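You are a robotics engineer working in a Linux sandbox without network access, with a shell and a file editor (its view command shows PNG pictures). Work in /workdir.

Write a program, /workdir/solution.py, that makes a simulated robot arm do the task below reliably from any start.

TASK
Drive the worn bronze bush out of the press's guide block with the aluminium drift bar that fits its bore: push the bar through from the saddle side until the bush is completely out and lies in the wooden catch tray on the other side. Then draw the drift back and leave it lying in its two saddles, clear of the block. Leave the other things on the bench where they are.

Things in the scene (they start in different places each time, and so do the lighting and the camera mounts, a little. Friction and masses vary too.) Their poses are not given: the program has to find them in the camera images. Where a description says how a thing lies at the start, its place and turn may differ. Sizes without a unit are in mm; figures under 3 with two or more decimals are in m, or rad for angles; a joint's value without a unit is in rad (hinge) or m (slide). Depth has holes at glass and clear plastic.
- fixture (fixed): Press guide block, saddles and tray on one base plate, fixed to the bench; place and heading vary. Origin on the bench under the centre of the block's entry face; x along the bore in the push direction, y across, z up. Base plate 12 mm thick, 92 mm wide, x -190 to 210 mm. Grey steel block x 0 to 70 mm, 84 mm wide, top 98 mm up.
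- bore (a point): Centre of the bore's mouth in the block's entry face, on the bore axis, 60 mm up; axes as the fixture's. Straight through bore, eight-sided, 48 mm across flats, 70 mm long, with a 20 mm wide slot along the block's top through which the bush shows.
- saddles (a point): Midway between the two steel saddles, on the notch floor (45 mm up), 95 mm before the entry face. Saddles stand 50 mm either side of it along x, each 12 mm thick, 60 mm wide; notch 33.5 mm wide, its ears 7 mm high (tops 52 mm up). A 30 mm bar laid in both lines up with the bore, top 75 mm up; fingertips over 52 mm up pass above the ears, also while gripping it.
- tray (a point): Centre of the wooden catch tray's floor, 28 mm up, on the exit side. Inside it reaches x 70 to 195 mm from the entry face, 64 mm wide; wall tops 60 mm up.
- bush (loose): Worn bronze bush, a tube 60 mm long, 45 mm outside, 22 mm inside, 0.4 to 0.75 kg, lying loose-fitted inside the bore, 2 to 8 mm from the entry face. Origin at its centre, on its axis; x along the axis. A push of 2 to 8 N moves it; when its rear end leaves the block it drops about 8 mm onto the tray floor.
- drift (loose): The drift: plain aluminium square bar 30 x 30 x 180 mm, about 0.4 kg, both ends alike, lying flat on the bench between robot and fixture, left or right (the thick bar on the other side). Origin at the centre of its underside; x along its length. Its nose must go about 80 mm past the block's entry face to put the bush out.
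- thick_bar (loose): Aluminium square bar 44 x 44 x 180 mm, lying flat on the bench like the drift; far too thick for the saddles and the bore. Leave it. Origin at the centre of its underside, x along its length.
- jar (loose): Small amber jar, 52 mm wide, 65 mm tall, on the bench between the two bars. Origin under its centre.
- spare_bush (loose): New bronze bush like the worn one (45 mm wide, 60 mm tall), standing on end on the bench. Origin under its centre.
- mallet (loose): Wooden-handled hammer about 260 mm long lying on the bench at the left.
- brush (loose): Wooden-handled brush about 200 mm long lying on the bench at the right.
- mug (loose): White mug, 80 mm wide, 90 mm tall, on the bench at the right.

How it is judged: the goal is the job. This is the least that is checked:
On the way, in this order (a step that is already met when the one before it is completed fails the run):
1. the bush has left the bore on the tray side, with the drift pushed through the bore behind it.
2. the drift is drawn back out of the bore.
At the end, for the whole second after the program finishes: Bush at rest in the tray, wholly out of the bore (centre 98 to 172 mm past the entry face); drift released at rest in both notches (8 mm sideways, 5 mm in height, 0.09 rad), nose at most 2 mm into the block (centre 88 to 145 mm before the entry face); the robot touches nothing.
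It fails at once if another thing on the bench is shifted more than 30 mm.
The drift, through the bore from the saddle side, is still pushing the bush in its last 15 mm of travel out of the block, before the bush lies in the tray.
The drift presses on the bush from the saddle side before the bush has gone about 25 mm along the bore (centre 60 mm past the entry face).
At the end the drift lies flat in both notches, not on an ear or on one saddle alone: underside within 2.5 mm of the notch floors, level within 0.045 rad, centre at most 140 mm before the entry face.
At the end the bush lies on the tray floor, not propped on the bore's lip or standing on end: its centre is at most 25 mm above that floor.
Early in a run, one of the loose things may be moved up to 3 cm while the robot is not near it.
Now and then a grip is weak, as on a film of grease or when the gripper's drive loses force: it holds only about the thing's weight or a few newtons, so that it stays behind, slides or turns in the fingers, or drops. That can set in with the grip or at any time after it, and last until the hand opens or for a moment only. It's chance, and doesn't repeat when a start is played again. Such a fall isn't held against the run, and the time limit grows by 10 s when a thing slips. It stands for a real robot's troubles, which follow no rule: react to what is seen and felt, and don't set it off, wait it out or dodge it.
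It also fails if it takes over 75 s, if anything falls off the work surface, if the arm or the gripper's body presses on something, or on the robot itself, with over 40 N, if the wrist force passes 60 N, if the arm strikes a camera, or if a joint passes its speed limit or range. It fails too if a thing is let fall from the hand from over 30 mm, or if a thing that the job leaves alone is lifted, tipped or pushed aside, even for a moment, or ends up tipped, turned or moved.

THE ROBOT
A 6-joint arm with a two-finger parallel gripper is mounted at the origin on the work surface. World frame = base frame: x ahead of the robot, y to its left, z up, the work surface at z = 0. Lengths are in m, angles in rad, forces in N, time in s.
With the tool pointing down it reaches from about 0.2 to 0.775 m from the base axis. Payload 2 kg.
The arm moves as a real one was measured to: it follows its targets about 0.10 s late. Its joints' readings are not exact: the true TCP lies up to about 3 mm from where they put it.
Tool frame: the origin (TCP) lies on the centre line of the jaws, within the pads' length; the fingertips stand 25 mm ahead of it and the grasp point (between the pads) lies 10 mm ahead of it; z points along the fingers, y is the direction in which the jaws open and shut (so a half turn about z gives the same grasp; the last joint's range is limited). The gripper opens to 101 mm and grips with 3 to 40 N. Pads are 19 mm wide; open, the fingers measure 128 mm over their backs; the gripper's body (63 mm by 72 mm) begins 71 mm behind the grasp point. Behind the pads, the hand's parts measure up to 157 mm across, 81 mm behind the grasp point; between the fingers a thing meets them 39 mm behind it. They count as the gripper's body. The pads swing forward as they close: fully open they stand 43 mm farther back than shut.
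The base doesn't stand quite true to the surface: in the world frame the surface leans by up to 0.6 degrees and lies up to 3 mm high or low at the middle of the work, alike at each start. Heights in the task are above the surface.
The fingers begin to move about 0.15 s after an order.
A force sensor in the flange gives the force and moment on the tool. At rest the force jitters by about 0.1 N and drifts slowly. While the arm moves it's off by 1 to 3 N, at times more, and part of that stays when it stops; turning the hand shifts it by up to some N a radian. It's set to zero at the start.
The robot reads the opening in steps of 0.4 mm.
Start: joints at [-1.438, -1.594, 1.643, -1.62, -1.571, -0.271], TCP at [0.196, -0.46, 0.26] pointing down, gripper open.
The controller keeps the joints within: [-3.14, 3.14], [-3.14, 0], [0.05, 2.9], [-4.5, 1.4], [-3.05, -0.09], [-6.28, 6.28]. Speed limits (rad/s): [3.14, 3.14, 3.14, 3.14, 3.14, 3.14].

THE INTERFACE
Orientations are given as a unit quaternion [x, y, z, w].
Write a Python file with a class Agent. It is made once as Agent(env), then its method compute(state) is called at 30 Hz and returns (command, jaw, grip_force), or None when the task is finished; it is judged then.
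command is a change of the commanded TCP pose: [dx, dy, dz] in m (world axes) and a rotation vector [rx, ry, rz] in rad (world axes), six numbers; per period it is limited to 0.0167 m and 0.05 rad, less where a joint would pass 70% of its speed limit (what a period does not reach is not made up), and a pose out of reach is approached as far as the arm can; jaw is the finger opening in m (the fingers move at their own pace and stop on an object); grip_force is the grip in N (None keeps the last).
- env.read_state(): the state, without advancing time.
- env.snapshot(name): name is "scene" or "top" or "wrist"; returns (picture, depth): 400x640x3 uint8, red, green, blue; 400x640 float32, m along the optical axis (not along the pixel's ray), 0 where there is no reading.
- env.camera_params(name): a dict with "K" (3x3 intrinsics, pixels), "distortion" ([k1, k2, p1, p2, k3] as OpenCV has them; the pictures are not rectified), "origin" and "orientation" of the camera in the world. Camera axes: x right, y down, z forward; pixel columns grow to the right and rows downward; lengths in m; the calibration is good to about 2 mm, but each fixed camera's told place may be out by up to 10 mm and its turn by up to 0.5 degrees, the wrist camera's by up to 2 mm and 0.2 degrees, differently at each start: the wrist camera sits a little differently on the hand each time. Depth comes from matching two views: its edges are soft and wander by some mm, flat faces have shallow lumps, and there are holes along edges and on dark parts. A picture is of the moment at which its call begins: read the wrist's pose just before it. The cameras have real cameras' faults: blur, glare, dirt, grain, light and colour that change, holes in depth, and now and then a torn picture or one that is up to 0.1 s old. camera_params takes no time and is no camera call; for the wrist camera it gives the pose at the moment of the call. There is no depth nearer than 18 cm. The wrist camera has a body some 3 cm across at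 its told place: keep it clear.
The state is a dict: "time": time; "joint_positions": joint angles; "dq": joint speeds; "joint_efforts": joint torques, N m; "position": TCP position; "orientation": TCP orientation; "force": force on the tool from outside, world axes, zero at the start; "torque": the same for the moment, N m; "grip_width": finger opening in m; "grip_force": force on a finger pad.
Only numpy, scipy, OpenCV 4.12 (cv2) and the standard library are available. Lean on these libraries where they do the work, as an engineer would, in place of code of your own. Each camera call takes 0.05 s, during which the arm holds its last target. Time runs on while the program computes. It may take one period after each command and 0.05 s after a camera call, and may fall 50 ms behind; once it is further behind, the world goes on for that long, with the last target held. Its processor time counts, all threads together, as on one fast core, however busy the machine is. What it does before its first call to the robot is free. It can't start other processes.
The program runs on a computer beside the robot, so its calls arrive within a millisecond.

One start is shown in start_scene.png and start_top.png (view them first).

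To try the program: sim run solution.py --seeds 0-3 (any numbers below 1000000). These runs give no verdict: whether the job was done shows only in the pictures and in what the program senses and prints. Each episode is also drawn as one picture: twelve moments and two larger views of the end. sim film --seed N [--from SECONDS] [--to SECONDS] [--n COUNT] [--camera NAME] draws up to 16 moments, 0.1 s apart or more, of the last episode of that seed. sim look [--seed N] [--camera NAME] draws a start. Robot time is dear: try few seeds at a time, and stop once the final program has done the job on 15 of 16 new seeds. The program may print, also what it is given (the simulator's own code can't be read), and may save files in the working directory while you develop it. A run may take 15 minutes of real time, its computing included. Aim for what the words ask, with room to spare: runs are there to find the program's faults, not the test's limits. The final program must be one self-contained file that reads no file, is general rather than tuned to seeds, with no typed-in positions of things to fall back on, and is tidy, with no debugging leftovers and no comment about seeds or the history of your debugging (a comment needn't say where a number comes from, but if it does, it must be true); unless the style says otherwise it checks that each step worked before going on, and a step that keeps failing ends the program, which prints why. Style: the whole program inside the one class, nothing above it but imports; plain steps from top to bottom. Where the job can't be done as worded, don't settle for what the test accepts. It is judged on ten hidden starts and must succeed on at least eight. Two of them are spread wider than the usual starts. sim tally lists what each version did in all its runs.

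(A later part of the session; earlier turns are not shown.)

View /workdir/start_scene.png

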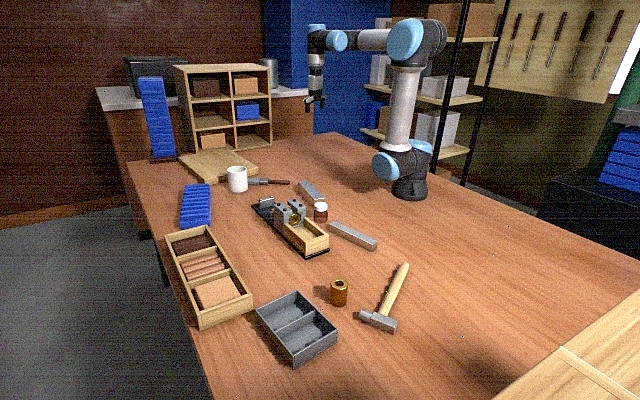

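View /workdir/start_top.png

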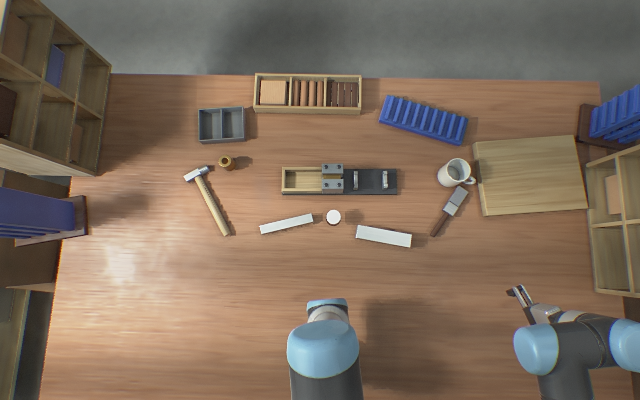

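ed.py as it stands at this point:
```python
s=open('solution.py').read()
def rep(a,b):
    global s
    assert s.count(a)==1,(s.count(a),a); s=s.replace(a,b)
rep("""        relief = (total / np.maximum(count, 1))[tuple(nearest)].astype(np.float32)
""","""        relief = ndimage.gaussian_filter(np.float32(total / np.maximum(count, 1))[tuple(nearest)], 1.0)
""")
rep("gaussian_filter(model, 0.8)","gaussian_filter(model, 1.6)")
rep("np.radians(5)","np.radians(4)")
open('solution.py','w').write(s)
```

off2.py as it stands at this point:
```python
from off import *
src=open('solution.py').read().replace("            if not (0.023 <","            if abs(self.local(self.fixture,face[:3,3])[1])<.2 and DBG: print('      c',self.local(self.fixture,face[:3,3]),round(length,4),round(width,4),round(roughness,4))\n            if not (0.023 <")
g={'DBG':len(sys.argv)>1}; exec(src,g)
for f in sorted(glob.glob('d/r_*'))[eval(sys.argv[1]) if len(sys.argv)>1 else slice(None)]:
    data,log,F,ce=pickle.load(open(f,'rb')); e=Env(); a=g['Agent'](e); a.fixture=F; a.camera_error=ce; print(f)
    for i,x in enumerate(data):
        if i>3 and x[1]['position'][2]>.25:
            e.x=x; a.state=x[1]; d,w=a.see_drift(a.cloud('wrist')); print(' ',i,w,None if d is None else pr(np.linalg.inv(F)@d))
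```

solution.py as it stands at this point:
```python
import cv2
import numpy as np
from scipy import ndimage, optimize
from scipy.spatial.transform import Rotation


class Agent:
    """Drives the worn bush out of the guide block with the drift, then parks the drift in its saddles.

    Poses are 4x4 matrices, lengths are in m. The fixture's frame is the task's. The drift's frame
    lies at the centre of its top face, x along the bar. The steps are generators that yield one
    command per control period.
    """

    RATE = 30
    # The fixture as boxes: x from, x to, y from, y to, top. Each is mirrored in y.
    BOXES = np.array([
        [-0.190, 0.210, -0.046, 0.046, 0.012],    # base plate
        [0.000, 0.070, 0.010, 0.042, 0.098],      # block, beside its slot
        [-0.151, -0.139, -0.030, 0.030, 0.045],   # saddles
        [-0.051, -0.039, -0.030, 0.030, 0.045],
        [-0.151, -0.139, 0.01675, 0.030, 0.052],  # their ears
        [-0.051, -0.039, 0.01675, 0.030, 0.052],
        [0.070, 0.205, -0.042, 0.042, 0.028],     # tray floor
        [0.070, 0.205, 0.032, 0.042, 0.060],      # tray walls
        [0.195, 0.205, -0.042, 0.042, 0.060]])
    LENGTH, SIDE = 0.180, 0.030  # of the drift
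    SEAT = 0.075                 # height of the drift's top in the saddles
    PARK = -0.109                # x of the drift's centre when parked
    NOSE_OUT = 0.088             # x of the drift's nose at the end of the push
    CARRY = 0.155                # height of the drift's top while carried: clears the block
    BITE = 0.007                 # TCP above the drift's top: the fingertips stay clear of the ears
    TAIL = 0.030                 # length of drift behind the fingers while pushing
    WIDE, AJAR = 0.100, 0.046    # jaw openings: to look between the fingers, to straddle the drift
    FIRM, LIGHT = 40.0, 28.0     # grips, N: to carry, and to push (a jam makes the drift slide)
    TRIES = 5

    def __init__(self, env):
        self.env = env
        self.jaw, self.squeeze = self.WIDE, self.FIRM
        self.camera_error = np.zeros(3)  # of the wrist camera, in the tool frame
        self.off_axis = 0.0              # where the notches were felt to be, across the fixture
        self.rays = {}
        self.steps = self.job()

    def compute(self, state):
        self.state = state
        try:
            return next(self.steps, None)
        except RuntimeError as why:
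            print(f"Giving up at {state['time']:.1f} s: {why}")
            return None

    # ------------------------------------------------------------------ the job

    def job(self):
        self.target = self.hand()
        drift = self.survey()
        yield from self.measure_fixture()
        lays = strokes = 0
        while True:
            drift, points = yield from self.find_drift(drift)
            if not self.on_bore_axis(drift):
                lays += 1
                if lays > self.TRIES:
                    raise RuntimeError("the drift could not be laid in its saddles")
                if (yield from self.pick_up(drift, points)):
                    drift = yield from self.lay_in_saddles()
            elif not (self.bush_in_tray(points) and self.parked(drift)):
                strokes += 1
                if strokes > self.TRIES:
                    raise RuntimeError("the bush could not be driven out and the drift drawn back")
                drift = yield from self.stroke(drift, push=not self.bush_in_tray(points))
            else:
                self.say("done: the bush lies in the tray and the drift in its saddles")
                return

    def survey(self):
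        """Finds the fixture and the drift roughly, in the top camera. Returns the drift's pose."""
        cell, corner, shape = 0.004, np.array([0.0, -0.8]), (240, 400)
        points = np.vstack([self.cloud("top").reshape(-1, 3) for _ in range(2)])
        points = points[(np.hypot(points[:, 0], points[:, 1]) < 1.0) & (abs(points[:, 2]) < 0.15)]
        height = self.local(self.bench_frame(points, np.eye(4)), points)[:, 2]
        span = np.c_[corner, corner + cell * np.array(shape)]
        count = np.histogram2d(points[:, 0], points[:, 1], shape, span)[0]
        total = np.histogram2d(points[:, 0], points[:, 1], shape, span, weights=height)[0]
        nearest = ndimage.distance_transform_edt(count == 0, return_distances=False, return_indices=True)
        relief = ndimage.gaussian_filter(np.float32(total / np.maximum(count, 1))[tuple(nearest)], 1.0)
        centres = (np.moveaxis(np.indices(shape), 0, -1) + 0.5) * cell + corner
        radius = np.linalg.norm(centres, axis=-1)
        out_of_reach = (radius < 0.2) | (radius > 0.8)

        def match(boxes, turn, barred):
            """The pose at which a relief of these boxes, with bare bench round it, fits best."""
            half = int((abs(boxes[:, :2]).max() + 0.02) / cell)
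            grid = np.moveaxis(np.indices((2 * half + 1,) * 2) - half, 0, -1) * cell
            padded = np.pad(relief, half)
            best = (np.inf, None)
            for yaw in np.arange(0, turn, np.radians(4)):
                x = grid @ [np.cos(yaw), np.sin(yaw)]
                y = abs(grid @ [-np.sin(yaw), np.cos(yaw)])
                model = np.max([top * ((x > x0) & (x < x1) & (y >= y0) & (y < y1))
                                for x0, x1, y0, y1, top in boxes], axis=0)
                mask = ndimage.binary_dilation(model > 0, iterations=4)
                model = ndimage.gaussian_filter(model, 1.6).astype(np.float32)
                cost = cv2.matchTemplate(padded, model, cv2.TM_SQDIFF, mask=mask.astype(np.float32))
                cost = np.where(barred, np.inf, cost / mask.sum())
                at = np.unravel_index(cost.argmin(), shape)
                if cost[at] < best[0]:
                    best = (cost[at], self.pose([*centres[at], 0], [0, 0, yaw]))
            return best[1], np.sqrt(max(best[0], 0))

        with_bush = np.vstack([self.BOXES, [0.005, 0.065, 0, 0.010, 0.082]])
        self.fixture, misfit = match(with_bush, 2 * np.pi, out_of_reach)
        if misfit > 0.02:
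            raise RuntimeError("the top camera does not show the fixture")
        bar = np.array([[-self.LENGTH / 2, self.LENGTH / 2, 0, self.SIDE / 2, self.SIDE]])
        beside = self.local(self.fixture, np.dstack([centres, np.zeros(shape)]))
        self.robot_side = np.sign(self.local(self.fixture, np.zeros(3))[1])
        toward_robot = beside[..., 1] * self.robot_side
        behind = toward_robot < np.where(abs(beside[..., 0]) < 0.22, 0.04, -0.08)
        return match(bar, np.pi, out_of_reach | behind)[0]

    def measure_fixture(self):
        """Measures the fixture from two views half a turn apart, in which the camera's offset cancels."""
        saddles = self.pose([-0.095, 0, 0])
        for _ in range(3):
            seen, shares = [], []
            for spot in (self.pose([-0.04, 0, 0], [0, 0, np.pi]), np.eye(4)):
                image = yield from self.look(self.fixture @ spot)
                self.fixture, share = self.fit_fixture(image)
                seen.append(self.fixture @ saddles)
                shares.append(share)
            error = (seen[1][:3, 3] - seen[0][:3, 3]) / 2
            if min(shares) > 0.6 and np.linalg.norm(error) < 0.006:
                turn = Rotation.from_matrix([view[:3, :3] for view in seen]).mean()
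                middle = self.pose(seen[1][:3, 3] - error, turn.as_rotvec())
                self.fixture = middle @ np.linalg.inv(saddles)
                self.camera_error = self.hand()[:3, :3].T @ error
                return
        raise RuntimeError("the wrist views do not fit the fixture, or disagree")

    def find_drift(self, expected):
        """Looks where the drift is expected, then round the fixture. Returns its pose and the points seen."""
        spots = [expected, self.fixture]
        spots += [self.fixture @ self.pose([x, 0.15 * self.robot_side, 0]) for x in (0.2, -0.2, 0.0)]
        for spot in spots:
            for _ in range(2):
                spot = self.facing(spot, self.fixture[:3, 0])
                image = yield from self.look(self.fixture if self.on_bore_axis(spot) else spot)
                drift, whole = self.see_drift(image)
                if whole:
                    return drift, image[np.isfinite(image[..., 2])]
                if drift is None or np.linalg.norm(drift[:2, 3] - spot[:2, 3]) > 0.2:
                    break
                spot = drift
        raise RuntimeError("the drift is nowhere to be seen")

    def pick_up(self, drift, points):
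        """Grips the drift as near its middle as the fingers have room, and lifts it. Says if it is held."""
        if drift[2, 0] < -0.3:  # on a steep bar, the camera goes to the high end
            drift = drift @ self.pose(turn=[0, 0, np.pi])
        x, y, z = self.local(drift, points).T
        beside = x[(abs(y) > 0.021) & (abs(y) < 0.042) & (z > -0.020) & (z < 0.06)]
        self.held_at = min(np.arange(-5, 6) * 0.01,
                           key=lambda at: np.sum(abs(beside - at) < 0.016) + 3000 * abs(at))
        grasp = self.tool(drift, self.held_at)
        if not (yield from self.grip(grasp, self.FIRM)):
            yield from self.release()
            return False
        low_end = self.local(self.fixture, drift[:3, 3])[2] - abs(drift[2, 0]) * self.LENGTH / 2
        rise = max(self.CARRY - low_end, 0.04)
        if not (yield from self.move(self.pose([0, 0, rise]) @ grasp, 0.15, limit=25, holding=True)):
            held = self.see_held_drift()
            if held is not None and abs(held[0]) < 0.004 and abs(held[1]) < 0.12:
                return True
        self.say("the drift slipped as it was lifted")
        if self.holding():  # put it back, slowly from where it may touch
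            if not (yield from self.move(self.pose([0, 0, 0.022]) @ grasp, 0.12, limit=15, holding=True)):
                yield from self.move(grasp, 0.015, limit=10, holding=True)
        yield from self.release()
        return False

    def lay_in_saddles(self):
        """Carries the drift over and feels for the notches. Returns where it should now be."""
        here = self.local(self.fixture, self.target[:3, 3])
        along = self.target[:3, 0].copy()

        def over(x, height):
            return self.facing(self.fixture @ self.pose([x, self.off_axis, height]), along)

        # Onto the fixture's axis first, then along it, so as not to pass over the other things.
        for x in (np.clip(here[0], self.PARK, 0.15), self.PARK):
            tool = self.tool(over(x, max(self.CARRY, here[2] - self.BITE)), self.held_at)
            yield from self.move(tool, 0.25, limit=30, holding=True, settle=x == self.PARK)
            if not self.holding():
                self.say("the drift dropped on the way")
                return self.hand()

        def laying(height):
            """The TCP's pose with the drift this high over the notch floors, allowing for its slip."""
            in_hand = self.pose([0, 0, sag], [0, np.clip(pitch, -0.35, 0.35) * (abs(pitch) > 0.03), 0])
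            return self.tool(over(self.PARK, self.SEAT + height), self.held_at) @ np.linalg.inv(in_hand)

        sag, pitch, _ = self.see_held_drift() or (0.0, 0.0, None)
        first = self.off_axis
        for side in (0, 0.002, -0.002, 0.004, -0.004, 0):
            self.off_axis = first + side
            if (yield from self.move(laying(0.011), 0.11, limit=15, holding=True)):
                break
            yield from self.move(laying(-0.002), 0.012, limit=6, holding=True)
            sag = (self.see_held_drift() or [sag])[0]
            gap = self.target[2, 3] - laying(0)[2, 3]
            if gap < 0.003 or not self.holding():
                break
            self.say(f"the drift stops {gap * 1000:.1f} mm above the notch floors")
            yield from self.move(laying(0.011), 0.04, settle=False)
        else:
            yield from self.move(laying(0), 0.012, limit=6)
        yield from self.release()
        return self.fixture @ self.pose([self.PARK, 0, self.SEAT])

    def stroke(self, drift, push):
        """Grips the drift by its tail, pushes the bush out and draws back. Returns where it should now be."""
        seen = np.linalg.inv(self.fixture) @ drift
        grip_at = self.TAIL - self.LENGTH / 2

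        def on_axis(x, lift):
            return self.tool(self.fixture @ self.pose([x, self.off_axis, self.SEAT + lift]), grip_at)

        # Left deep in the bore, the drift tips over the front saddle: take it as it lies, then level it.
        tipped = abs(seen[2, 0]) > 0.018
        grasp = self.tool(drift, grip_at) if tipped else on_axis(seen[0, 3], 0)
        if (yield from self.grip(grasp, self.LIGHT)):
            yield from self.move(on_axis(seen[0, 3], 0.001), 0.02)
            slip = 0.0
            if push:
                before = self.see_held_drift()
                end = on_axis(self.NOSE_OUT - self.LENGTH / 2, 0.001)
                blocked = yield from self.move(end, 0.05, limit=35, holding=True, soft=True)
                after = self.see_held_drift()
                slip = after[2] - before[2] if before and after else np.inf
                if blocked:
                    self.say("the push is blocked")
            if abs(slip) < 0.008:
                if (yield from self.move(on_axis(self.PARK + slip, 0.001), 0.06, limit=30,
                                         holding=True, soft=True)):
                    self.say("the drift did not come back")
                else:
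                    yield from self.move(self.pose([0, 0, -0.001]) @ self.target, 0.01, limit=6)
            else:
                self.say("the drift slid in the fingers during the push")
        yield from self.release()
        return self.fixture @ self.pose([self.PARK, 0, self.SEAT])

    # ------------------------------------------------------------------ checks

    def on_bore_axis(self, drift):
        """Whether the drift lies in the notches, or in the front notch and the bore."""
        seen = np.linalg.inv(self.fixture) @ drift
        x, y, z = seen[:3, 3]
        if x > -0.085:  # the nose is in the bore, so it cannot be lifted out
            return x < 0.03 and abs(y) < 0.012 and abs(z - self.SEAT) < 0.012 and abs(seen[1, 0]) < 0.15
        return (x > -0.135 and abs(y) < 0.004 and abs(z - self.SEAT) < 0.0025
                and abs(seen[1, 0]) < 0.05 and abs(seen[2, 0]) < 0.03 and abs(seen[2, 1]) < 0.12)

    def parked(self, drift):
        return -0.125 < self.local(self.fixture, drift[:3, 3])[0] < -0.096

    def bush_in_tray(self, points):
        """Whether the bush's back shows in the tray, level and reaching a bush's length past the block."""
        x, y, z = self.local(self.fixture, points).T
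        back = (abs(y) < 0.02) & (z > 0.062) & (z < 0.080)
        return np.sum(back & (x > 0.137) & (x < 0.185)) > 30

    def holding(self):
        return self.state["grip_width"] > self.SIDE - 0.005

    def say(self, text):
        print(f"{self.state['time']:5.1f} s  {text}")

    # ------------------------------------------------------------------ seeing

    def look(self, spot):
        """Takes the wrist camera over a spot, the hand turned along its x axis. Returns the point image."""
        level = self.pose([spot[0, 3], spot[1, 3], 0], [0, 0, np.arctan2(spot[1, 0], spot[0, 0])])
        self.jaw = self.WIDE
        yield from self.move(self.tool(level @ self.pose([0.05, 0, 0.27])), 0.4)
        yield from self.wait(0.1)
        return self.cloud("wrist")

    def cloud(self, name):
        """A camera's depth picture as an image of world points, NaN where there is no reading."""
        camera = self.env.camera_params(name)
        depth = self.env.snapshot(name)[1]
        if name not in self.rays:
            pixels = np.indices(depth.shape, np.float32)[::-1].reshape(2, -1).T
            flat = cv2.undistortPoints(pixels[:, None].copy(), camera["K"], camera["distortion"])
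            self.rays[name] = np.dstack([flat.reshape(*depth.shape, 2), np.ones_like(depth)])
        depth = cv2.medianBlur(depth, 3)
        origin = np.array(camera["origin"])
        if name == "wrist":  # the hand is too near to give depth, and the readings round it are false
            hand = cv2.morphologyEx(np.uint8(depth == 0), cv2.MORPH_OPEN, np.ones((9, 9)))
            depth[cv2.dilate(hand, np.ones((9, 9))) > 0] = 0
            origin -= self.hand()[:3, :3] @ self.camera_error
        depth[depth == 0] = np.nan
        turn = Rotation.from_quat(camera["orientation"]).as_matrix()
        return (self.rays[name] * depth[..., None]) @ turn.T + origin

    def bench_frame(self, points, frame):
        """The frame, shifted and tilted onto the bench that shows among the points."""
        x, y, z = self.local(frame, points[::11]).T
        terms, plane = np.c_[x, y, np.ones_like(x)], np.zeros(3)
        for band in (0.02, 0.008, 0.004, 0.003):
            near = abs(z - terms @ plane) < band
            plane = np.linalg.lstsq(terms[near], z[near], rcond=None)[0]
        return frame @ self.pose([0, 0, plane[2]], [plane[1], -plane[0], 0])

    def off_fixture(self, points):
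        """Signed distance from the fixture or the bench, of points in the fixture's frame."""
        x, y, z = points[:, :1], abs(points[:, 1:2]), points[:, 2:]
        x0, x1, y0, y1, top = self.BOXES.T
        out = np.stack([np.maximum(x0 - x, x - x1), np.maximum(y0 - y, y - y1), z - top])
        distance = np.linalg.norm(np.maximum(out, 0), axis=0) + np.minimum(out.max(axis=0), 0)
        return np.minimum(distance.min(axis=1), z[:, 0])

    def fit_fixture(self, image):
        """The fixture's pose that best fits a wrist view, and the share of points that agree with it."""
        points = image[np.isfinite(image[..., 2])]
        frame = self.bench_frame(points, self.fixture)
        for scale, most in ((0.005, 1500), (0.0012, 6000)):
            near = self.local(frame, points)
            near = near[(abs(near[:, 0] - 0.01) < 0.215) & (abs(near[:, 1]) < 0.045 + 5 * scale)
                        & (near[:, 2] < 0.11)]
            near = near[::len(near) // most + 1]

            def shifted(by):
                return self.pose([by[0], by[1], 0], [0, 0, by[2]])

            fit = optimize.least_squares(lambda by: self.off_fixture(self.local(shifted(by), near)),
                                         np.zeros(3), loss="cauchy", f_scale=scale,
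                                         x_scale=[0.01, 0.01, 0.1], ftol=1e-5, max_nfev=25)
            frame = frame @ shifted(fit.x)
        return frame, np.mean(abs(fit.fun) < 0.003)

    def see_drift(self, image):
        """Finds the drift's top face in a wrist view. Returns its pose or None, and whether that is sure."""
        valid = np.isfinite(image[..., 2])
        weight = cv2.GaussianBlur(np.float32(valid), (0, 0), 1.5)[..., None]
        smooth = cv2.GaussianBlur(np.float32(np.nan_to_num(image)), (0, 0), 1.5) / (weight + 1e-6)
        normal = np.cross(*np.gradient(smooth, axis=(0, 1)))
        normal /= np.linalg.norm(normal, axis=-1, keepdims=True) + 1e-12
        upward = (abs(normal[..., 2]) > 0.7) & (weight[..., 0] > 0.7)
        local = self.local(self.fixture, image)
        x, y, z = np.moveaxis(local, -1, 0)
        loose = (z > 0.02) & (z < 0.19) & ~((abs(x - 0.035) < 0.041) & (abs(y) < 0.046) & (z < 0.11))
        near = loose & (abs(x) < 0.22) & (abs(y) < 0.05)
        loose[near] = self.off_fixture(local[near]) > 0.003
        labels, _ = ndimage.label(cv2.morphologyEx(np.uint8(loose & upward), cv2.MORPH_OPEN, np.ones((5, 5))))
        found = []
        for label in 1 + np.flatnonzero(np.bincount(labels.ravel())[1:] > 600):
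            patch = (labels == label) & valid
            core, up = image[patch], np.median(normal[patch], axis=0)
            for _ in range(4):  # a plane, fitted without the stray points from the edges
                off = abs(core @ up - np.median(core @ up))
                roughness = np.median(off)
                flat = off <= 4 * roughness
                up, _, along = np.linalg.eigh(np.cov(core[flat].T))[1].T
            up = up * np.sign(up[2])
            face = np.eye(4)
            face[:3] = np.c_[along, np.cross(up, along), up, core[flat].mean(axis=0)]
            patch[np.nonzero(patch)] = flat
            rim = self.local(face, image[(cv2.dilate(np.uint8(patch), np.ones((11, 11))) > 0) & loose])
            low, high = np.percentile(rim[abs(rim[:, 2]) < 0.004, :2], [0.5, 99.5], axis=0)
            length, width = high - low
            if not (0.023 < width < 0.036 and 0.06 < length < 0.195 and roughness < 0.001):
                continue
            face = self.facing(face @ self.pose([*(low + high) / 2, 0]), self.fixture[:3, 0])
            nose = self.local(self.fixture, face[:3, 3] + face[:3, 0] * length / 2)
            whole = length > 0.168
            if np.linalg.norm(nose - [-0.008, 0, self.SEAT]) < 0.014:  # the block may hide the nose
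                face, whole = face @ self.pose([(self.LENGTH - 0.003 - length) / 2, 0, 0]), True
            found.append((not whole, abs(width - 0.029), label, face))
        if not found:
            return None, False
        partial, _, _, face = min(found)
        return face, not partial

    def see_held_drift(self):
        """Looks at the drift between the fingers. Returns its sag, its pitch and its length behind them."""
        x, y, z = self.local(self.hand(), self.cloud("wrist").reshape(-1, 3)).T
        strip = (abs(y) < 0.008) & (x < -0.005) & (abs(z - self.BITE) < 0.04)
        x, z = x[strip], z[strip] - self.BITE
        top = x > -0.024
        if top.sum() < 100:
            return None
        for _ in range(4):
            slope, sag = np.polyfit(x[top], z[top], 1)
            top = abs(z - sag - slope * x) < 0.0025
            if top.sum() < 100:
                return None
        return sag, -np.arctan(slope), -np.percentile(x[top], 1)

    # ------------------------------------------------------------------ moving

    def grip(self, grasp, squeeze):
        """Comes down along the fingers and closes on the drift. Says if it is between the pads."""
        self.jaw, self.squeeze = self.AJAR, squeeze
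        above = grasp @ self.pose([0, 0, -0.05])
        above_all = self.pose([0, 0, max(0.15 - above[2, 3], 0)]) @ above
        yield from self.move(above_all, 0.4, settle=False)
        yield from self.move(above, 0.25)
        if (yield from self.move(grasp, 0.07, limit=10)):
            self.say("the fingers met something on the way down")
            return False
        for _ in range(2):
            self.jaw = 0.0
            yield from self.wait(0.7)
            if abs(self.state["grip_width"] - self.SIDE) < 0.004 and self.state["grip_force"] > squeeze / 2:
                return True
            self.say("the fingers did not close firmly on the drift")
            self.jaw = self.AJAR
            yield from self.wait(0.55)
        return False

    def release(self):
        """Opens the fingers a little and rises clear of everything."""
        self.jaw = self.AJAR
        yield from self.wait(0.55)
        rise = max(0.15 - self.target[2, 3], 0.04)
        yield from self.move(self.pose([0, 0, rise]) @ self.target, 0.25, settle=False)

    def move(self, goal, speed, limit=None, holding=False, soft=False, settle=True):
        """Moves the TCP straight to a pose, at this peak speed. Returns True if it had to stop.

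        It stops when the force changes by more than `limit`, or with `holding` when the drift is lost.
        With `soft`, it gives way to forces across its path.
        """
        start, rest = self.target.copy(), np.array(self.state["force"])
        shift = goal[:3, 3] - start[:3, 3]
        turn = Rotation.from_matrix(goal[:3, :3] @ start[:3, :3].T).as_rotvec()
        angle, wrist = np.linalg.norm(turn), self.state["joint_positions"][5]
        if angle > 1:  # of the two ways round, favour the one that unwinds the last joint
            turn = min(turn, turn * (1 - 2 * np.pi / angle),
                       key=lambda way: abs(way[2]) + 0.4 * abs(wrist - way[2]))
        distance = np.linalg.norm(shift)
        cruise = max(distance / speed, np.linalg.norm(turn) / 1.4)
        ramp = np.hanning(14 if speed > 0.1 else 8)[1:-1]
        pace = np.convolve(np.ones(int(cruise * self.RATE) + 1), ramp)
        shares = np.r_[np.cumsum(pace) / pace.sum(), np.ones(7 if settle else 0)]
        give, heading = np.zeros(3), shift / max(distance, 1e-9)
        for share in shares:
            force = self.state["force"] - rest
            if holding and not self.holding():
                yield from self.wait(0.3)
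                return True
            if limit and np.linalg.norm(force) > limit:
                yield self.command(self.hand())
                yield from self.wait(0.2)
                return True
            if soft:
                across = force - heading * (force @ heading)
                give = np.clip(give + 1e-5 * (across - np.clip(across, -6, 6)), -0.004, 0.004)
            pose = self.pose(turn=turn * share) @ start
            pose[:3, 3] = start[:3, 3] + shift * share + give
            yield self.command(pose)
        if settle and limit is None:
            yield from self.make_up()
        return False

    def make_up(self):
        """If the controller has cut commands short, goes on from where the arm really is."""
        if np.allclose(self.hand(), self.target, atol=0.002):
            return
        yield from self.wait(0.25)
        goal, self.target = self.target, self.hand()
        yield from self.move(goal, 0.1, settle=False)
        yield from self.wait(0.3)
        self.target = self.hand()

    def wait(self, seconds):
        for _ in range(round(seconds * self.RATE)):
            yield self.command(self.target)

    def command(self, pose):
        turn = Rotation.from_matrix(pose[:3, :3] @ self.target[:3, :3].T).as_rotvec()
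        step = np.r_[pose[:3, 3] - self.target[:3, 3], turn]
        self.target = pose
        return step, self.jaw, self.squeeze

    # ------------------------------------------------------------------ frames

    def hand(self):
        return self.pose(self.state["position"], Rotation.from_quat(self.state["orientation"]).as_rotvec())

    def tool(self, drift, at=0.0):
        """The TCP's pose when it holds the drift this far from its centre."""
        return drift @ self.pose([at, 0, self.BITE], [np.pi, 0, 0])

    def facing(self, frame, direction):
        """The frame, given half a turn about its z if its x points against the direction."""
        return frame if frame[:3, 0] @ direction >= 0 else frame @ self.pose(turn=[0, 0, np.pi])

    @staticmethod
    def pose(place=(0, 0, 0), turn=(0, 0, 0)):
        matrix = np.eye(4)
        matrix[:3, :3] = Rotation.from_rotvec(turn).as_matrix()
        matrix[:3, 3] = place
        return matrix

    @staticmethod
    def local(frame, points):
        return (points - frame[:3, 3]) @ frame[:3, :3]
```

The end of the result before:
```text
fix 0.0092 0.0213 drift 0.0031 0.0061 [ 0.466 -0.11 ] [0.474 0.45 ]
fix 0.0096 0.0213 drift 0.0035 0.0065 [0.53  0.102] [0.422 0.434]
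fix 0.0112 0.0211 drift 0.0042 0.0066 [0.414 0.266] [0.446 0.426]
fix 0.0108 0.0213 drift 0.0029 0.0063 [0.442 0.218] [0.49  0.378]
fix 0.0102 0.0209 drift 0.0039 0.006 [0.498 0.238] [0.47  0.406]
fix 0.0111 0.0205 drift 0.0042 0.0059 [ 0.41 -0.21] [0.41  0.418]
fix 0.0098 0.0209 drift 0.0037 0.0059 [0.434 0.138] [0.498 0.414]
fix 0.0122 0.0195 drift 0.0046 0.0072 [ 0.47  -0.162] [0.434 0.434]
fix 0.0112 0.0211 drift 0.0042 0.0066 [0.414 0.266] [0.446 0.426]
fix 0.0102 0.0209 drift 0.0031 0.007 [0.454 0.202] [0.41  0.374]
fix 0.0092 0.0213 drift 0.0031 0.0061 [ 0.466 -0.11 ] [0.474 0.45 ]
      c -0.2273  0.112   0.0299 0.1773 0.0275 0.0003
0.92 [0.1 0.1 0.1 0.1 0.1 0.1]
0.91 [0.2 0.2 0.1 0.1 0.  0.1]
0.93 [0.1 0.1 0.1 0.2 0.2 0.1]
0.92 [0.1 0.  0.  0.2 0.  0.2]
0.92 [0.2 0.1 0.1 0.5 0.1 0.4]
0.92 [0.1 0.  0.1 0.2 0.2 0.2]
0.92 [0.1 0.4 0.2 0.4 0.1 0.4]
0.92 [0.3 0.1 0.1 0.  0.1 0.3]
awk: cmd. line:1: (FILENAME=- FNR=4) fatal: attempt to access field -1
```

```bash
cd /workdir; python3 off2.py 'slice(None)' > /dev/null; sed -i 's/if abs(self.local(self.fixture,face\[:3,3\])\[1\])<.2 and DBG/if face[1,3]>.33 and length>.08 and DBG/' off2.py; python3 off2.py 'slice(None)' | grep 'c \['; sed -n 1,140p solution.py
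```

```text
      c [0.3914 0.2107 0.0238] 0.1061 0.0196 0.0007
      c [0.2849 0.2426 0.0238] 0.1365 0.0208 0.0007
      c [0.4951 0.2043 0.0237] 0.0854 0.0188 0.0006
      c [0.3901 0.2126 0.0238] 0.1061 0.0198 0.0006
      c [0.2909 0.2318 0.0237] 0.0851 0.0211 0.0007
import cv2
import numpy as np
from scipy import ndimage, optimize
from scipy.spatial.transform import Rotation


class Agent:
    """Drives the worn bush out of the guide block with the drift, then parks the drift in its saddles.

    Poses are 4x4 matrices, lengths are in m. The fixture's frame is the task's. The drift's frame
    lies at the centre of its top face, x along the bar. The steps are generators that yield one
    command per control period.
    """

    RATE = 30
    # The fixture as boxes: x from, x to, y from, y to, top. Each is mirrored in y.
    BOXES = np.array([
        [-0.190, 0.210, -0.046, 0.046, 0.012],    # base plate
        [0.000, 0.070, 0.010, 0.042, 0.098],      # block, beside its slot
        [-0.151, -0.139, -0.030, 0.030, 0.045],   # saddles
        [-0.051, -0.039, -0.030, 0.030, 0.045],
        [-0.151, -0.139, 0.01675, 0.030, 0.052],  # their ears
        [-0.051, -0.039, 0.01675, 0.030, 0.052],
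        [0.070, 0.205, -0.042, 0.042, 0.028],     # tray floor
        [0.070, 0.205, 0.032, 0.042, 0.060],      # tray walls
        [0.195, 0.205, -0.042, 0.042, 0.060]])
    LENGTH, SIDE = 0.180, 0.030  # of the drift
    SEAT = 0.075                 # height of the drift's top in the saddles
    PARK = -0.109                # x of the drift's centre when parked
    NOSE_OUT = 0.088             # x of the drift's nose at the end of the push
    CARRY = 0.155                # height of the drift's top while carried: clears the block
    BITE = 0.007                 # TCP above the drift's top: the fingertips stay clear of the ears
    TAIL = 0.030                 # length of drift behind the fingers while pushing
    WIDE, AJAR = 0.100, 0.046    # jaw openings: to look between the fingers, to straddle the drift
    FIRM, LIGHT = 40.0, 28.0     # grips, N: to carry, and to push (a jam makes the drift slide)
    TRIES = 5

    def __init__(self, env):
        self.env = env
        self.jaw, self.squeeze = self.WIDE, self.FIRM
        self.camera_error = np.zeros(3)  # of the wrist camera, in the tool frame
        self.off_axis = 0.0              # where the notches were felt to be, across the fixture
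        self.rays = {}
        self.steps = self.job()

    def compute(self, state):
        self.state = state
        try:
            return next(self.steps, None)
        except RuntimeError as why:
            print(f"Giving up at {state['time']:.1f} s: {why}")
            return None

    # ------------------------------------------------------------------ the job

    def job(self):
        self.target = self.hand()
        drift = self.survey()
        yield from self.measure_fixture()
        lays = strokes = 0
        while True:
            drift, points = yield from self.find_drift(drift)
            if not self.on_bore_axis(drift):
                lays += 1
                if lays > self.TRIES:
                    raise RuntimeError("the drift could not be laid in its saddles")
                if (yield from self.pick_up(drift, points)):
                    drift = yield from self.lay_in_saddles()
            elif not (self.bush_in_tray(points) and self.parked(drift)):
                strokes += 1
                if strokes > self.TRIES:
                    raise RuntimeError("the bush could not be driven out and the drift drawn back")
                drift = yield from self.stroke(drift, push=not self.bush_in_tray(points))
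            else:
                self.say("done: the bush lies in the tray and the drift in its saddles")
                return

    def survey(self):
        """Finds the fixture and the drift roughly, in the top camera. Returns the drift's pose."""
        cell, corner, shape = 0.004, np.array([0.0, -0.8]), (240, 400)
        points = np.vstack([self.cloud("top").reshape(-1, 3) for _ in range(2)])
        points = points[(np.hypot(points[:, 0], points[:, 1]) < 1.0) & (abs(points[:, 2]) < 0.15)]
        height = self.local(self.bench_frame(points, np.eye(4)), points)[:, 2]
        span = np.c_[corner, corner + cell * np.array(shape)]
        count = np.histogram2d(points[:, 0], points[:, 1], shape, span)[0]
        total = np.histogram2d(points[:, 0], points[:, 1], shape, span, weights=height)[0]
        nearest = ndimage.distance_transform_edt(count == 0, return_distances=False, return_indices=True)
        relief = ndimage.gaussian_filter(np.float32(total / np.maximum(count, 1))[tuple(nearest)], 1.0)
        centres = (np.moveaxis(np.indices(shape), 0, -1) + 0.5) * cell + corner
        radius = np.linalg.norm(centres, axis=-1)
        out_of_reach = (radius < 0.2) | (radius > 0.8)

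        def match(boxes, turn, barred):
            """The pose at which a relief of these boxes, with bare bench round it, fits best."""
            half = int((abs(boxes[:, :2]).max() + 0.02) / cell)
            grid = np.moveaxis(np.indices((2 * half + 1,) * 2) - half, 0, -1) * cell
            padded = np.pad(relief, half)
            best = (np.inf, None)
            for yaw in np.arange(0, turn, np.radians(4)):
                x = grid @ [np.cos(yaw), np.sin(yaw)]
                y = abs(grid @ [-np.sin(yaw), np.cos(yaw)])
                model = np.max([top * ((x > x0) & (x < x1) & (y >= y0) & (y < y1))
                                for x0, x1, y0, y1, top in boxes], axis=0)
                mask = ndimage.binary_dilation(model > 0, iterations=4)
                model = ndimage.gaussian_filter(model, 1.6).astype(np.float32)
                cost = cv2.matchTemplate(padded, model, cv2.TM_SQDIFF, mask=mask.astype(np.float32))
                cost = np.where(barred, np.inf, cost / mask.sum())
                at = np.unravel_index(cost.argmin(), shape)
                if cost[at] < best[0]:
                    best = (cost[at], self.pose([*centres[at], 0], [0, 0, yaw]))
            return best[1], np.sqrt(max(best[0], 0))

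        with_bush = np.vstack([self.BOXES, [0.005, 0.065, 0, 0.010, 0.082]])
        self.fixture, misfit = match(with_bush, 2 * np.pi, out_of_reach)
        if misfit > 0.02:
            raise RuntimeError("the top camera does not show the fixture")
        bar = np.array([[-self.LENGTH / 2, self.LENGTH / 2, 0, self.SIDE / 2, self.SIDE]])
        beside = self.local(self.fixture, np.dstack([centres, np.zeros(shape)]))
        self.robot_side = np.sign(self.local(self.fixture, np.zeros(3))[1])
        toward_robot = beside[..., 1] * self.robot_side
        behind = toward_robot < np.where(abs(beside[..., 0]) < 0.22, 0.04, -0.08)
        return match(bar, np.pi, out_of_reach | behind)[0]

    def measure_fixture(self):
        """Measures the fixture from two views half a turn apart, in which the camera's offset cancels."""
        saddles = self.pose([-0.095, 0, 0])
        for _ in range(3):
            seen, shares = [], []
            for spot in (self.pose([-0.04, 0, 0], [0, 0, np.pi]), np.eye(4)):
                image = yield from self.look(self.fixture @ spot)
                self.fixture, share = self.fit_fixture(image)
                seen.append(self.fixture @ saddles)
                shares.append(share)
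            error = (seen[1][:3, 3] - seen[0][:3, 3]) / 2
            if min(shares) > 0.6 and np.linalg.norm(error) < 0.006:
                turn = Rotation.from_matrix([view[:3, :3] for view in seen]).mean()
                middle = self.pose(seen[1][:3, 3] - error, turn.as_rotvec())
                self.fixture = middle @ np.linalg.inv(saddles)
                self.camera_error = self.hand()[:3, :3].T @ error
                return
```

```bash
cd /workdir; cat > ed.py <<'E'
s=open('solution.py').read()
def rep(a,b):
    global s
    assert s.count(a)==1,(s.count(a),a); s=s.replace(a,b)
rep("""        self.rays = {}
""","""        self.held_at = 0.0               # where the drift is carried, from its centre
        self.fixture = self.robot_side = self.target = self.state = None
        self.rays = {}
""")
rep("""                self.say("done: the bush lies in the tray and the drift in its saddles")
""","""                x, y, z = 1000 * (self.local(self.fixture, drift[:3, 3]) - [0, 0, self.SEAT])
                self.say(f"done: the bush lies in the tray and the drift in its saddles "
                         f"(centre {-x:.0f} mm before the block, {y:+.1f} mm across, {z:+.1f} mm up)")
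""")
rep("""            if not (0.023 < width < 0.036 and 0.06 < length < 0.195 and roughness < 0.001):
""","""            if not (0.023 < width < 0.036 and 0.06 < length < 0.195 and roughness < 0.001
                    and np.median(z[patch]) > self.SIDE - 0.004):
""")
rep("misfit > 0.02:","misfit > 0.019:")
open('solution.py','w').write(s)
E
python3 ed.py; python3 off2.py | grep -v pk | awk '{print $2}' | sort | uniq -c; sim run solution.py --seeds 100-107
```

```text
     40 True
seed 100: ran (34.48 s, 0.82 s of it while the program computed)
  peaks (forces smoothed over 0.04 s; joint_speed as a share of its limit): {'wrist_N': 11.29, 'joint_speed': 0.41}
  printed:
     33.1 s  done: the bush lies in the tray and the drift in its saddles (centre 112 mm before the block, +0.0 mm across, -0.3 mm up)
seed 101: ran (34.19 s, 1.52 s of it while the program computed)
  peaks (forces smoothed over 0.04 s; joint_speed as a share of its limit): {'wrist_N': 9.67, 'joint_speed': 0.41}
  printed:
     32.8 s  done: the bush lies in the tray and the drift in its saddles (centre 107 mm before the block, -0.4 mm across, -0.1 mm up)
seed 102: ran (33.31 s, 0.91 s of it while the program computed)
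  peaks (forces smoothed over 0.04 s; joint_speed as a share of its limit): {'wrist_N': 9.91, 'joint_speed': 0.41}
  printed:
     32.0 s  done: the bush lies in the tray and the drift in its saddles (centre 111 mm before the block, -0.9 mm across, -0.6 mm up)
seed 103: ran (33.4 s, 0.97 s of it while the program computed)
  peaks (forces smoothed over 0.04 s; joint_speed as a share of its limit): {'wrist_N': 10.58, 'joint_speed': 0.41}
  printed:
     32.0 s  done: the bush lies in the tray and the drift in its saddles (centre 109 mm before the block, -0.2 mm across, +0.1 mm up)
seed 104: ran (33.52 s, 1.25 s of it while the program computed)
  peaks (forces smoothed over 0.04 s; joint_speed as a share of its limit): {'wrist_N': 6.91, 'joint_speed': 0.41}
  printed:
     32.2 s  done: the bush lies in the tray and the drift in its saddles (centre 106 mm before the block, -0.6 mm across, +0.1 mm up)
seed 105: ran (32.94 s, 1.07 s of it while the program computed)
  peaks (forces smoothed over 0.04 s; joint_speed as a share of its limit): {'wrist_N': 7.52, 'joint_speed': 0.41}
  printed:
     31.6 s  done: the bush lies in the tray and the drift in its saddles (centre 106 mm before the block, -0.1 mm across, -0.3 mm up)
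seed 106: ran (33.88 s, 0.92 s of it while the program computed)
  peaks (forces smoothed over 0.04 s; joint_speed as a share of its limit): {'wrist_N': 9.74, 'joint_speed': 0.41}
  printed:
     32.5 s  done: the bush lies in the tray and the drift in its saddles (centre 111 mm before the block, +0.1 mm across, +0.1 mm up)
seed 107: ran (33.77 s, 0.77 s of it while the program computed)
  peaks (forces smoothed over 0.04 s; joint_speed as a share of its limit): {'wrist_N': 9.6, 'joint_speed': 0.41}
  printed:
     32.4 s  done: the bush lies in the tray and the drift in its saddles (centre 108 mm before the block, -0.7 mm across, -0.2 mm up)
seed 100 drawn, picture: /workdir/pics/film_20_100.png
seed 101 drawn, picture: /workdir/pics/film_20_101.png
seed 102 drawn, picture: /workdir/pics/film_20_102.png
seed 103 drawn, picture: /workdir/pics/film_20_103.png
seed 104 drawn, picture: /workdir/pics/film_20_104.png
seed 105 drawn, picture: /workdir/pics/film_20_105.png
seed 106 drawn, picture: /workdir/pics/film_20_106.png
seed 107 drawn, picture: /workdir/pics/film_20_107.png
8 run
```

```bash
cd /workdir; sim run solution.py --seeds 108-115 | grep -v drawn; python3 -c "
import cv2,numpy as np,glob
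im=[cv2.resize(cv2.imread(glob.glob(f'pics/film_*_{i}.png')[0])[675:,:600],(480,360),interpolation=3) for i in range(100,116)]
cv2.imwrite('m.png',np.vstack([np.hstack(im[i:i+4]) for i in range(0,16,4)]))"
```

View /workdir/m.png

```text
seed 108: ran (32.86 s, 1.02 s of it while the program computed)
  peaks (forces smoothed over 0.04 s; joint_speed as a share of its limit): {'wrist_N': 10.03, 'joint_speed': 0.4}
  printed:
     31.5 s  done: the bush lies in the tray and the drift in its saddles (centre 108 mm before the block, +0.0 mm across, -0.1 mm up)
seed 109: ran (33.82 s, 0.96 s of it while the program computed)
  peaks (forces smoothed over 0.04 s; joint_speed as a share of its limit): {'wrist_N': 8.33, 'joint_speed': 0.41}
  printed:
     32.5 s  done: the bush lies in the tray and the drift in its saddles (centre 111 mm before the block, -0.5 mm across, -0.2 mm up)
seed 110: ran (33.51 s, 0.81 s of it while the program computed)
  peaks (forces smoothed over 0.04 s; joint_speed as a share of its limit): {'wrist_N': 8.2, 'joint_speed': 0.41}
  printed:
     32.2 s  done: the bush lies in the tray and the drift in its saddles (centre 111 mm before the block, -0.1 mm across, -0.2 mm up)
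seed 111: ran (33.62 s, 1.42 s of it while the program computed)
  peaks (forces smoothed over 0.04 s; joint_speed as a share of its limit): {'wrist_N': 9.6, 'joint_speed': 0.4}
  printed:
     32.3 s  done: the bush lies in the tray and the drift in its saddles (centre 110 mm before the block, -0.5 mm across, -0.4 mm up)
seed 112: ran (33.92 s, 1.22 s of it while the program computed)
  peaks (forces smoothed over 0.04 s; joint_speed as a share of its limit): {'wrist_N': 9.77, 'joint_speed': 0.41}
  printed:
     32.6 s  done: the bush lies in the tray and the drift in its saddles (centre 110 mm before the block, -0.3 mm across, +0.3 mm up)
seed 113: ran (33.17 s, 1.14 s of it while the program computed)
  peaks (forces smoothed over 0.04 s; joint_speed as a share of its limit): {'wrist_N': 7.83, 'joint_speed': 0.41}
  printed:
     31.8 s  done: the bush lies in the tray and the drift in its saddles (centre 108 mm before the block, -0.3 mm across, +0.2 mm up)
seed 114: ran (34.38 s, 1.45 s of it while the program computed)
  peaks (forces smoothed over 0.04 s; joint_speed as a share of its limit): {'wrist_N': 5.69, 'joint_speed': 0.41}
  printed:
     33.0 s  done: the bush lies in the tray and the drift in its saddles (centre 106 mm before the block, -0.4 mm across, +0.0 mm up)
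seed 115: ran (34.38 s, 1.18 s of it while the program computed)
  peaks (forces smoothed over 0.04 s; joint_speed as a share of its limit): {'wrist_N': 7.56, 'joint_speed': 0.41}
  printed:
     33.0 s  done: the bush lies in the tray and the drift in its saddles (centre 108 mm before the block, -0.1 mm across, +0.1 mm up)
8 run
```

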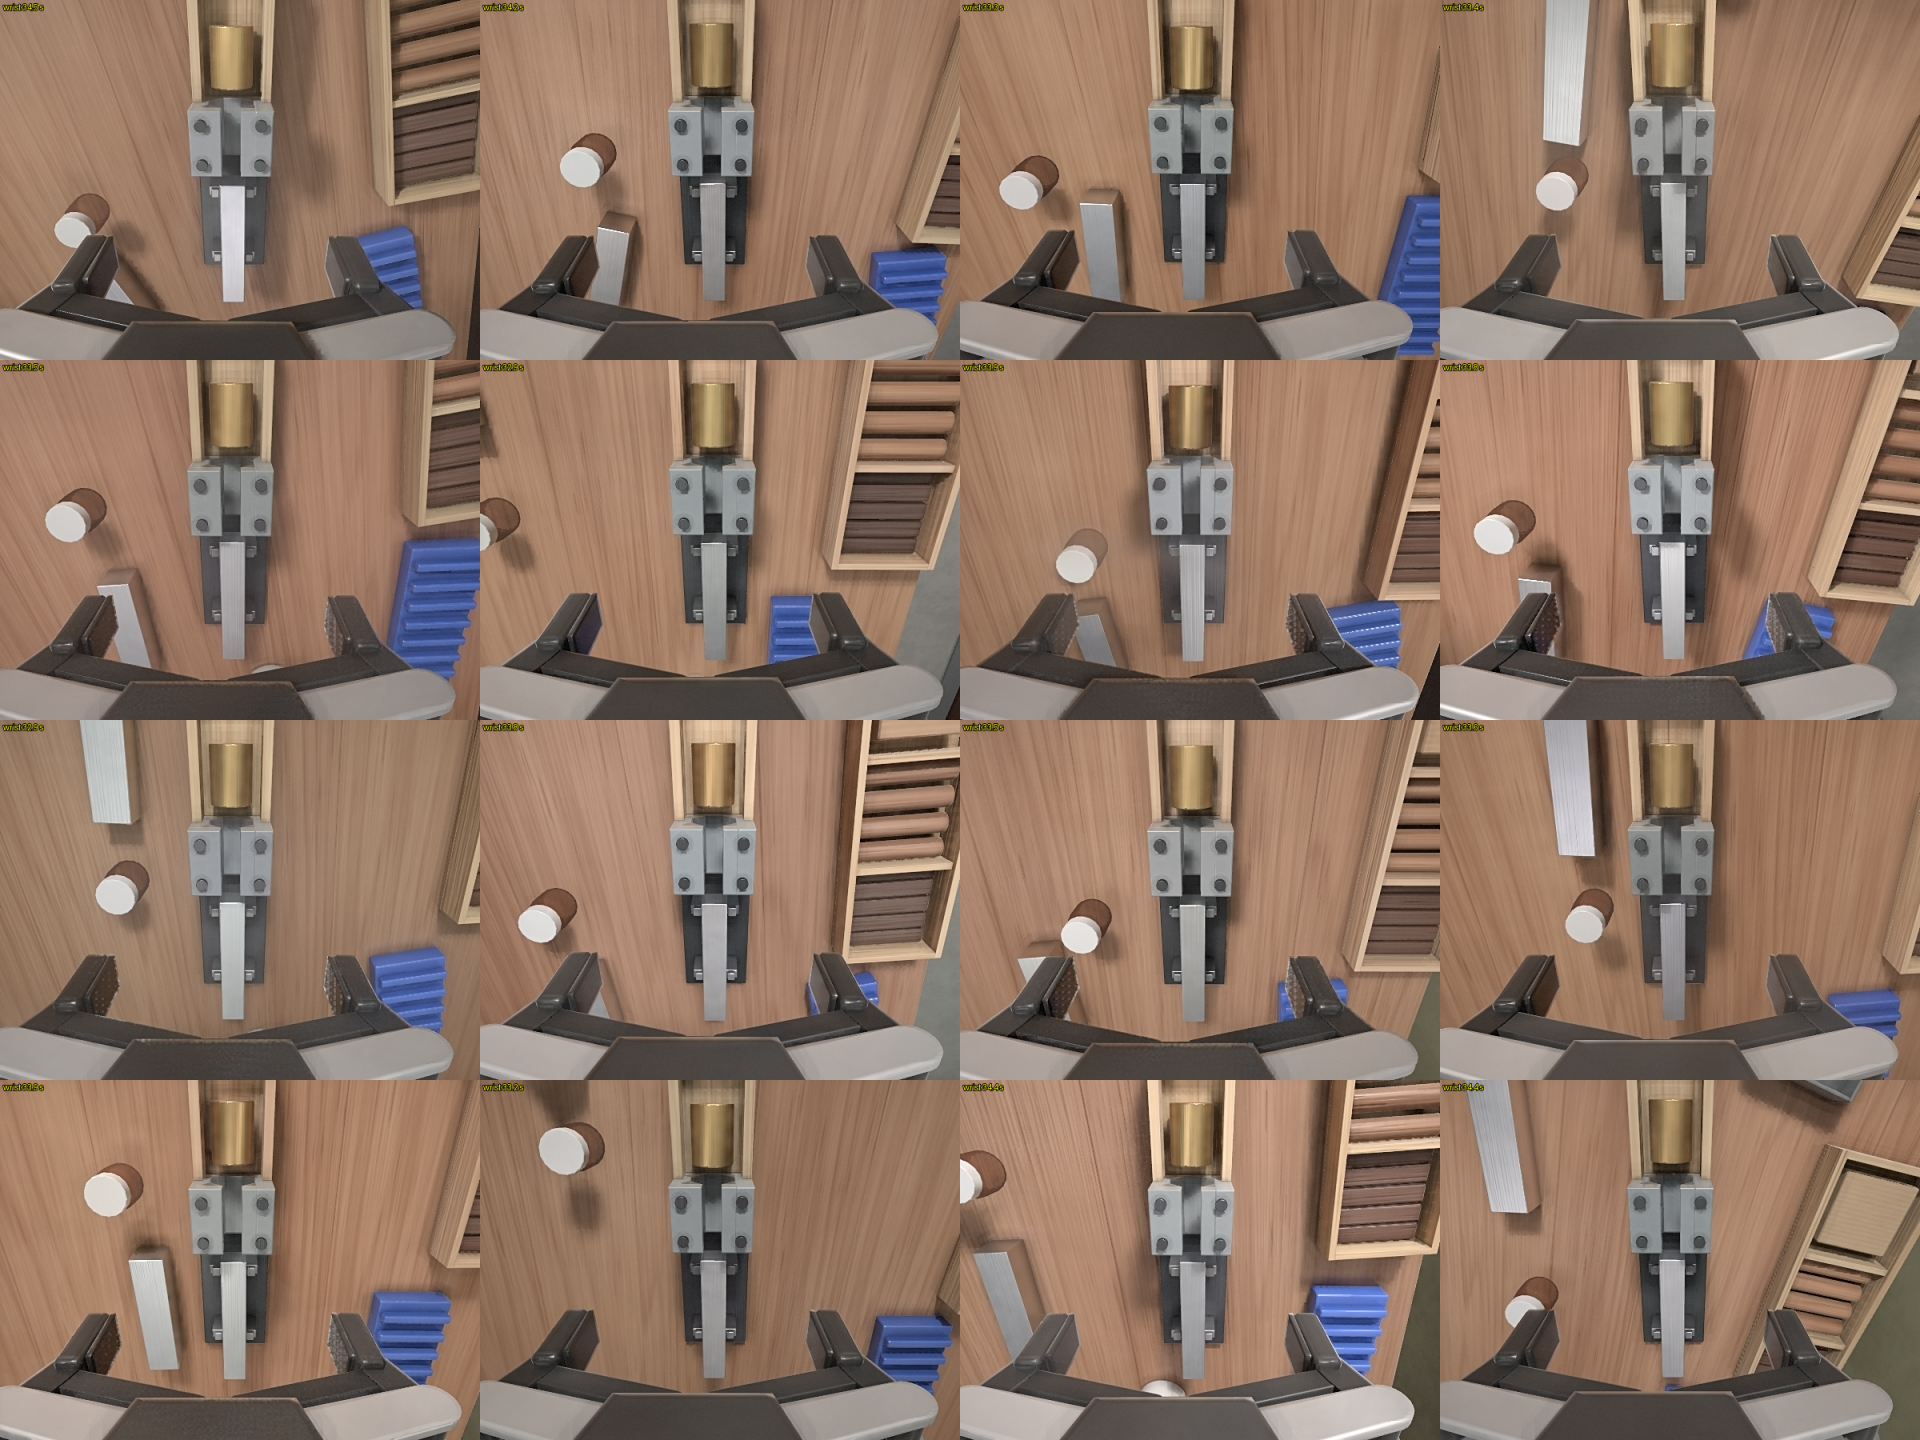

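```bash
cd /workdir; sim tally; sed -n 145,275p solution.py; rm -rf d __pycache__ a.py ed.py f?.py fault.py hooks.py dev.py off*.py pl.py ls.py vw.py probe.py m.png; ls
```

```text
version 1, probe.py: 1 runs, on seeds 0; peak wrist force 0 N, highest fall 0 mm, largest shift of a thing to be left alone 0 mm
version 2, dev.py: 2 runs, on seeds 0-1; peak wrist force 9 N, highest fall 0 mm, largest shift of a thing to be left alone 0 mm
version 3, dev.py: 6 runs, on seeds 2-7; peak wrist force 10 N, highest fall 1 mm, largest shift of a thing to be left alone 0 mm
version 4, f1.py: 1 runs, on seeds 5; peak wrist force 8 N, highest fall 11 mm, largest shift of a thing to be left alone 0 mm
version 5, f2.py: 1 runs, on seeds 8; peak wrist force 8 N, highest fall 0 mm, largest shift of a thing to be left alone 0 mm
version 6, f3.py: 1 runs, on seeds 1; peak wrist force 8 N, highest fall 53 mm, largest shift of a thing to be left alone 0 mm
version 7, solution.py as it stands: 16 runs, on seeds 100-115; peak wrist force 11 N, highest fall 1 mm, largest shift of a thing to be left alone 0 mm
        raise RuntimeError("the wrist views do not fit the fixture, or disagree")

    def find_drift(self, expected):
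        """Looks where the drift is expected, then round the fixture. Returns its pose and the points seen."""
        spots = [expected, self.fixture]
        spots += [self.fixture @ self.pose([x, 0.15 * self.robot_side, 0]) for x in (0.2, -0.2, 0.0)]
        for spot in spots:
            for _ in range(2):
                spot = self.facing(spot, self.fixture[:3, 0])
                image = yield from self.look(self.fixture if self.on_bore_axis(spot) else spot)
                drift, whole = self.see_drift(image)
                if whole:
                    return drift, image[np.isfinite(image[..., 2])]
                if drift is None or np.linalg.norm(drift[:2, 3] - spot[:2, 3]) > 0.2:
                    break
                spot = drift
        raise RuntimeError("the drift is nowhere to be seen")

    def pick_up(self, drift, points):
        """Grips the drift as near its middle as the fingers have room, and lifts it. Says if it is held."""
        if drift[2, 0] < -0.3:  # on a steep bar, the camera goes to the high end
            drift = drift @ self.pose(turn=[0, 0, np.pi])
        x, y, z = self.local(drift, points).T
        beside = x[(abs(y) > 0.021) & (abs(y) < 0.042) & (z > -0.020) & (z < 0.06)]
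        self.held_at = min(np.arange(-5, 6) * 0.01,
                           key=lambda at: np.sum(abs(beside - at) < 0.016) + 3000 * abs(at))
        grasp = self.tool(drift, self.held_at)
        if not (yield from self.grip(grasp, self.FIRM)):
            yield from self.release()
            return False
        low_end = self.local(self.fixture, drift[:3, 3])[2] - abs(drift[2, 0]) * self.LENGTH / 2
        rise = max(self.CARRY - low_end, 0.04)
        if not (yield from self.move(self.pose([0, 0, rise]) @ grasp, 0.15, limit=25, holding=True)):
            held = self.see_held_drift()
            if held is not None and abs(held[0]) < 0.004 and abs(held[1]) < 0.12:
                return True
        self.say("the drift slipped as it was lifted")
        if self.holding():  # put it back, slowly from where it may touch
            if not (yield from self.move(self.pose([0, 0, 0.022]) @ grasp, 0.12, limit=15, holding=True)):
                yield from self.move(grasp, 0.015, limit=10, holding=True)
        yield from self.release()
        return False

    def lay_in_saddles(self):
        """Carries the drift over and feels for the notches. Returns where it should now be."""
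        here = self.local(self.fixture, self.target[:3, 3])
        along = self.target[:3, 0].copy()

        def over(x, height):
            return self.facing(self.fixture @ self.pose([x, self.off_axis, height]), along)

        # Onto the fixture's axis first, then along it, so as not to pass over the other things.
        for x in (np.clip(here[0], self.PARK, 0.15), self.PARK):
            tool = self.tool(over(x, max(self.CARRY, here[2] - self.BITE)), self.held_at)
            yield from self.move(tool, 0.25, limit=30, holding=True, settle=x == self.PARK)
            if not self.holding():
                self.say("the drift dropped on the way")
                return self.hand()

        def laying(height):
            """The TCP's pose with the drift this high over the notch floors, allowing for its slip."""
            in_hand = self.pose([0, 0, sag], [0, np.clip(pitch, -0.35, 0.35) * (abs(pitch) > 0.03), 0])
            return self.tool(over(self.PARK, self.SEAT + height), self.held_at) @ np.linalg.inv(in_hand)

        sag, pitch, _ = self.see_held_drift() or (0.0, 0.0, None)
        first = self.off_axis
        for side in (0, 0.002, -0.002, 0.004, -0.004, 0):
            self.off_axis = first + side
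            if (yield from self.move(laying(0.011), 0.11, limit=15, holding=True)):
                break
            yield from self.move(laying(-0.002), 0.012, limit=6, holding=True)
            sag = (self.see_held_drift() or [sag])[0]
            gap = self.target[2, 3] - laying(0)[2, 3]
            if gap < 0.003 or not self.holding():
                break
            self.say(f"the drift stops {gap * 1000:.1f} mm above the notch floors")
            yield from self.move(laying(0.011), 0.04, settle=False)
        else:
            yield from self.move(laying(0), 0.012, limit=6)
        yield from self.release()
        return self.fixture @ self.pose([self.PARK, 0, self.SEAT])

    def stroke(self, drift, push):
        """Grips the drift by its tail, pushes the bush out and draws back. Returns where it should now be."""
        seen = np.linalg.inv(self.fixture) @ drift
        grip_at = self.TAIL - self.LENGTH / 2

        def on_axis(x, lift):
            return self.tool(self.fixture @ self.pose([x, self.off_axis, self.SEAT + lift]), grip_at)

        # Left deep in the bore, the drift tips over the front saddle: take it as it lies, then level it.
        tipped = abs(seen[2, 0]) > 0.018
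        grasp = self.tool(drift, grip_at) if tipped else on_axis(seen[0, 3], 0)
        if (yield from self.grip(grasp, self.LIGHT)):
            yield from self.move(on_axis(seen[0, 3], 0.001), 0.02)
            slip = 0.0
            if push:
                before = self.see_held_drift()
                end = on_axis(self.NOSE_OUT - self.LENGTH / 2, 0.001)
                blocked = yield from self.move(end, 0.05, limit=35, holding=True, soft=True)
                after = self.see_held_drift()
                slip = after[2] - before[2] if before and after else np.inf
                if blocked:
                    self.say("the push is blocked")
            if abs(slip) < 0.008:
                if (yield from self.move(on_axis(self.PARK + slip, 0.001), 0.06, limit=30,
                                         holding=True, soft=True)):
                    self.say("the drift did not come back")
                else:
                    yield from self.move(self.pose([0, 0, -0.001]) @ self.target, 0.01, limit=6)
            else:
                self.say("the drift slid in the fingers during the push")
        yield from self.release()
        return self.fixture @ self.pose([self.PARK, 0, self.SEAT])

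    # ------------------------------------------------------------------ checks

    def on_bore_axis(self, drift):
        """Whether the drift lies in the notches, or in the front notch and the bore."""
        seen = np.linalg.inv(self.fixture) @ drift
        x, y, z = seen[:3, 3]
        if x > -0.085:  # the nose is in the bore, so it cannot be lifted out
            return x < 0.03 and abs(y) < 0.012 and abs(z - self.SEAT) < 0.012 and abs(seen[1, 0]) < 0.15
        return (x > -0.135 and abs(y) < 0.004 and abs(z - self.SEAT) < 0.0025
                and abs(seen[1, 0]) < 0.05 and abs(seen[2, 0]) < 0.03 and abs(seen[2, 1]) < 0.12)

    def parked(self, drift):
        return -0.125 < self.local(self.fixture, drift[:3, 3])[0] < -0.096

    def bush_in_tray(self, points):
        """Whether the bush's back shows in the tray, level and reaching a bush's length past the block."""
pics
solution.py
start_scene.png
start_top.png
```

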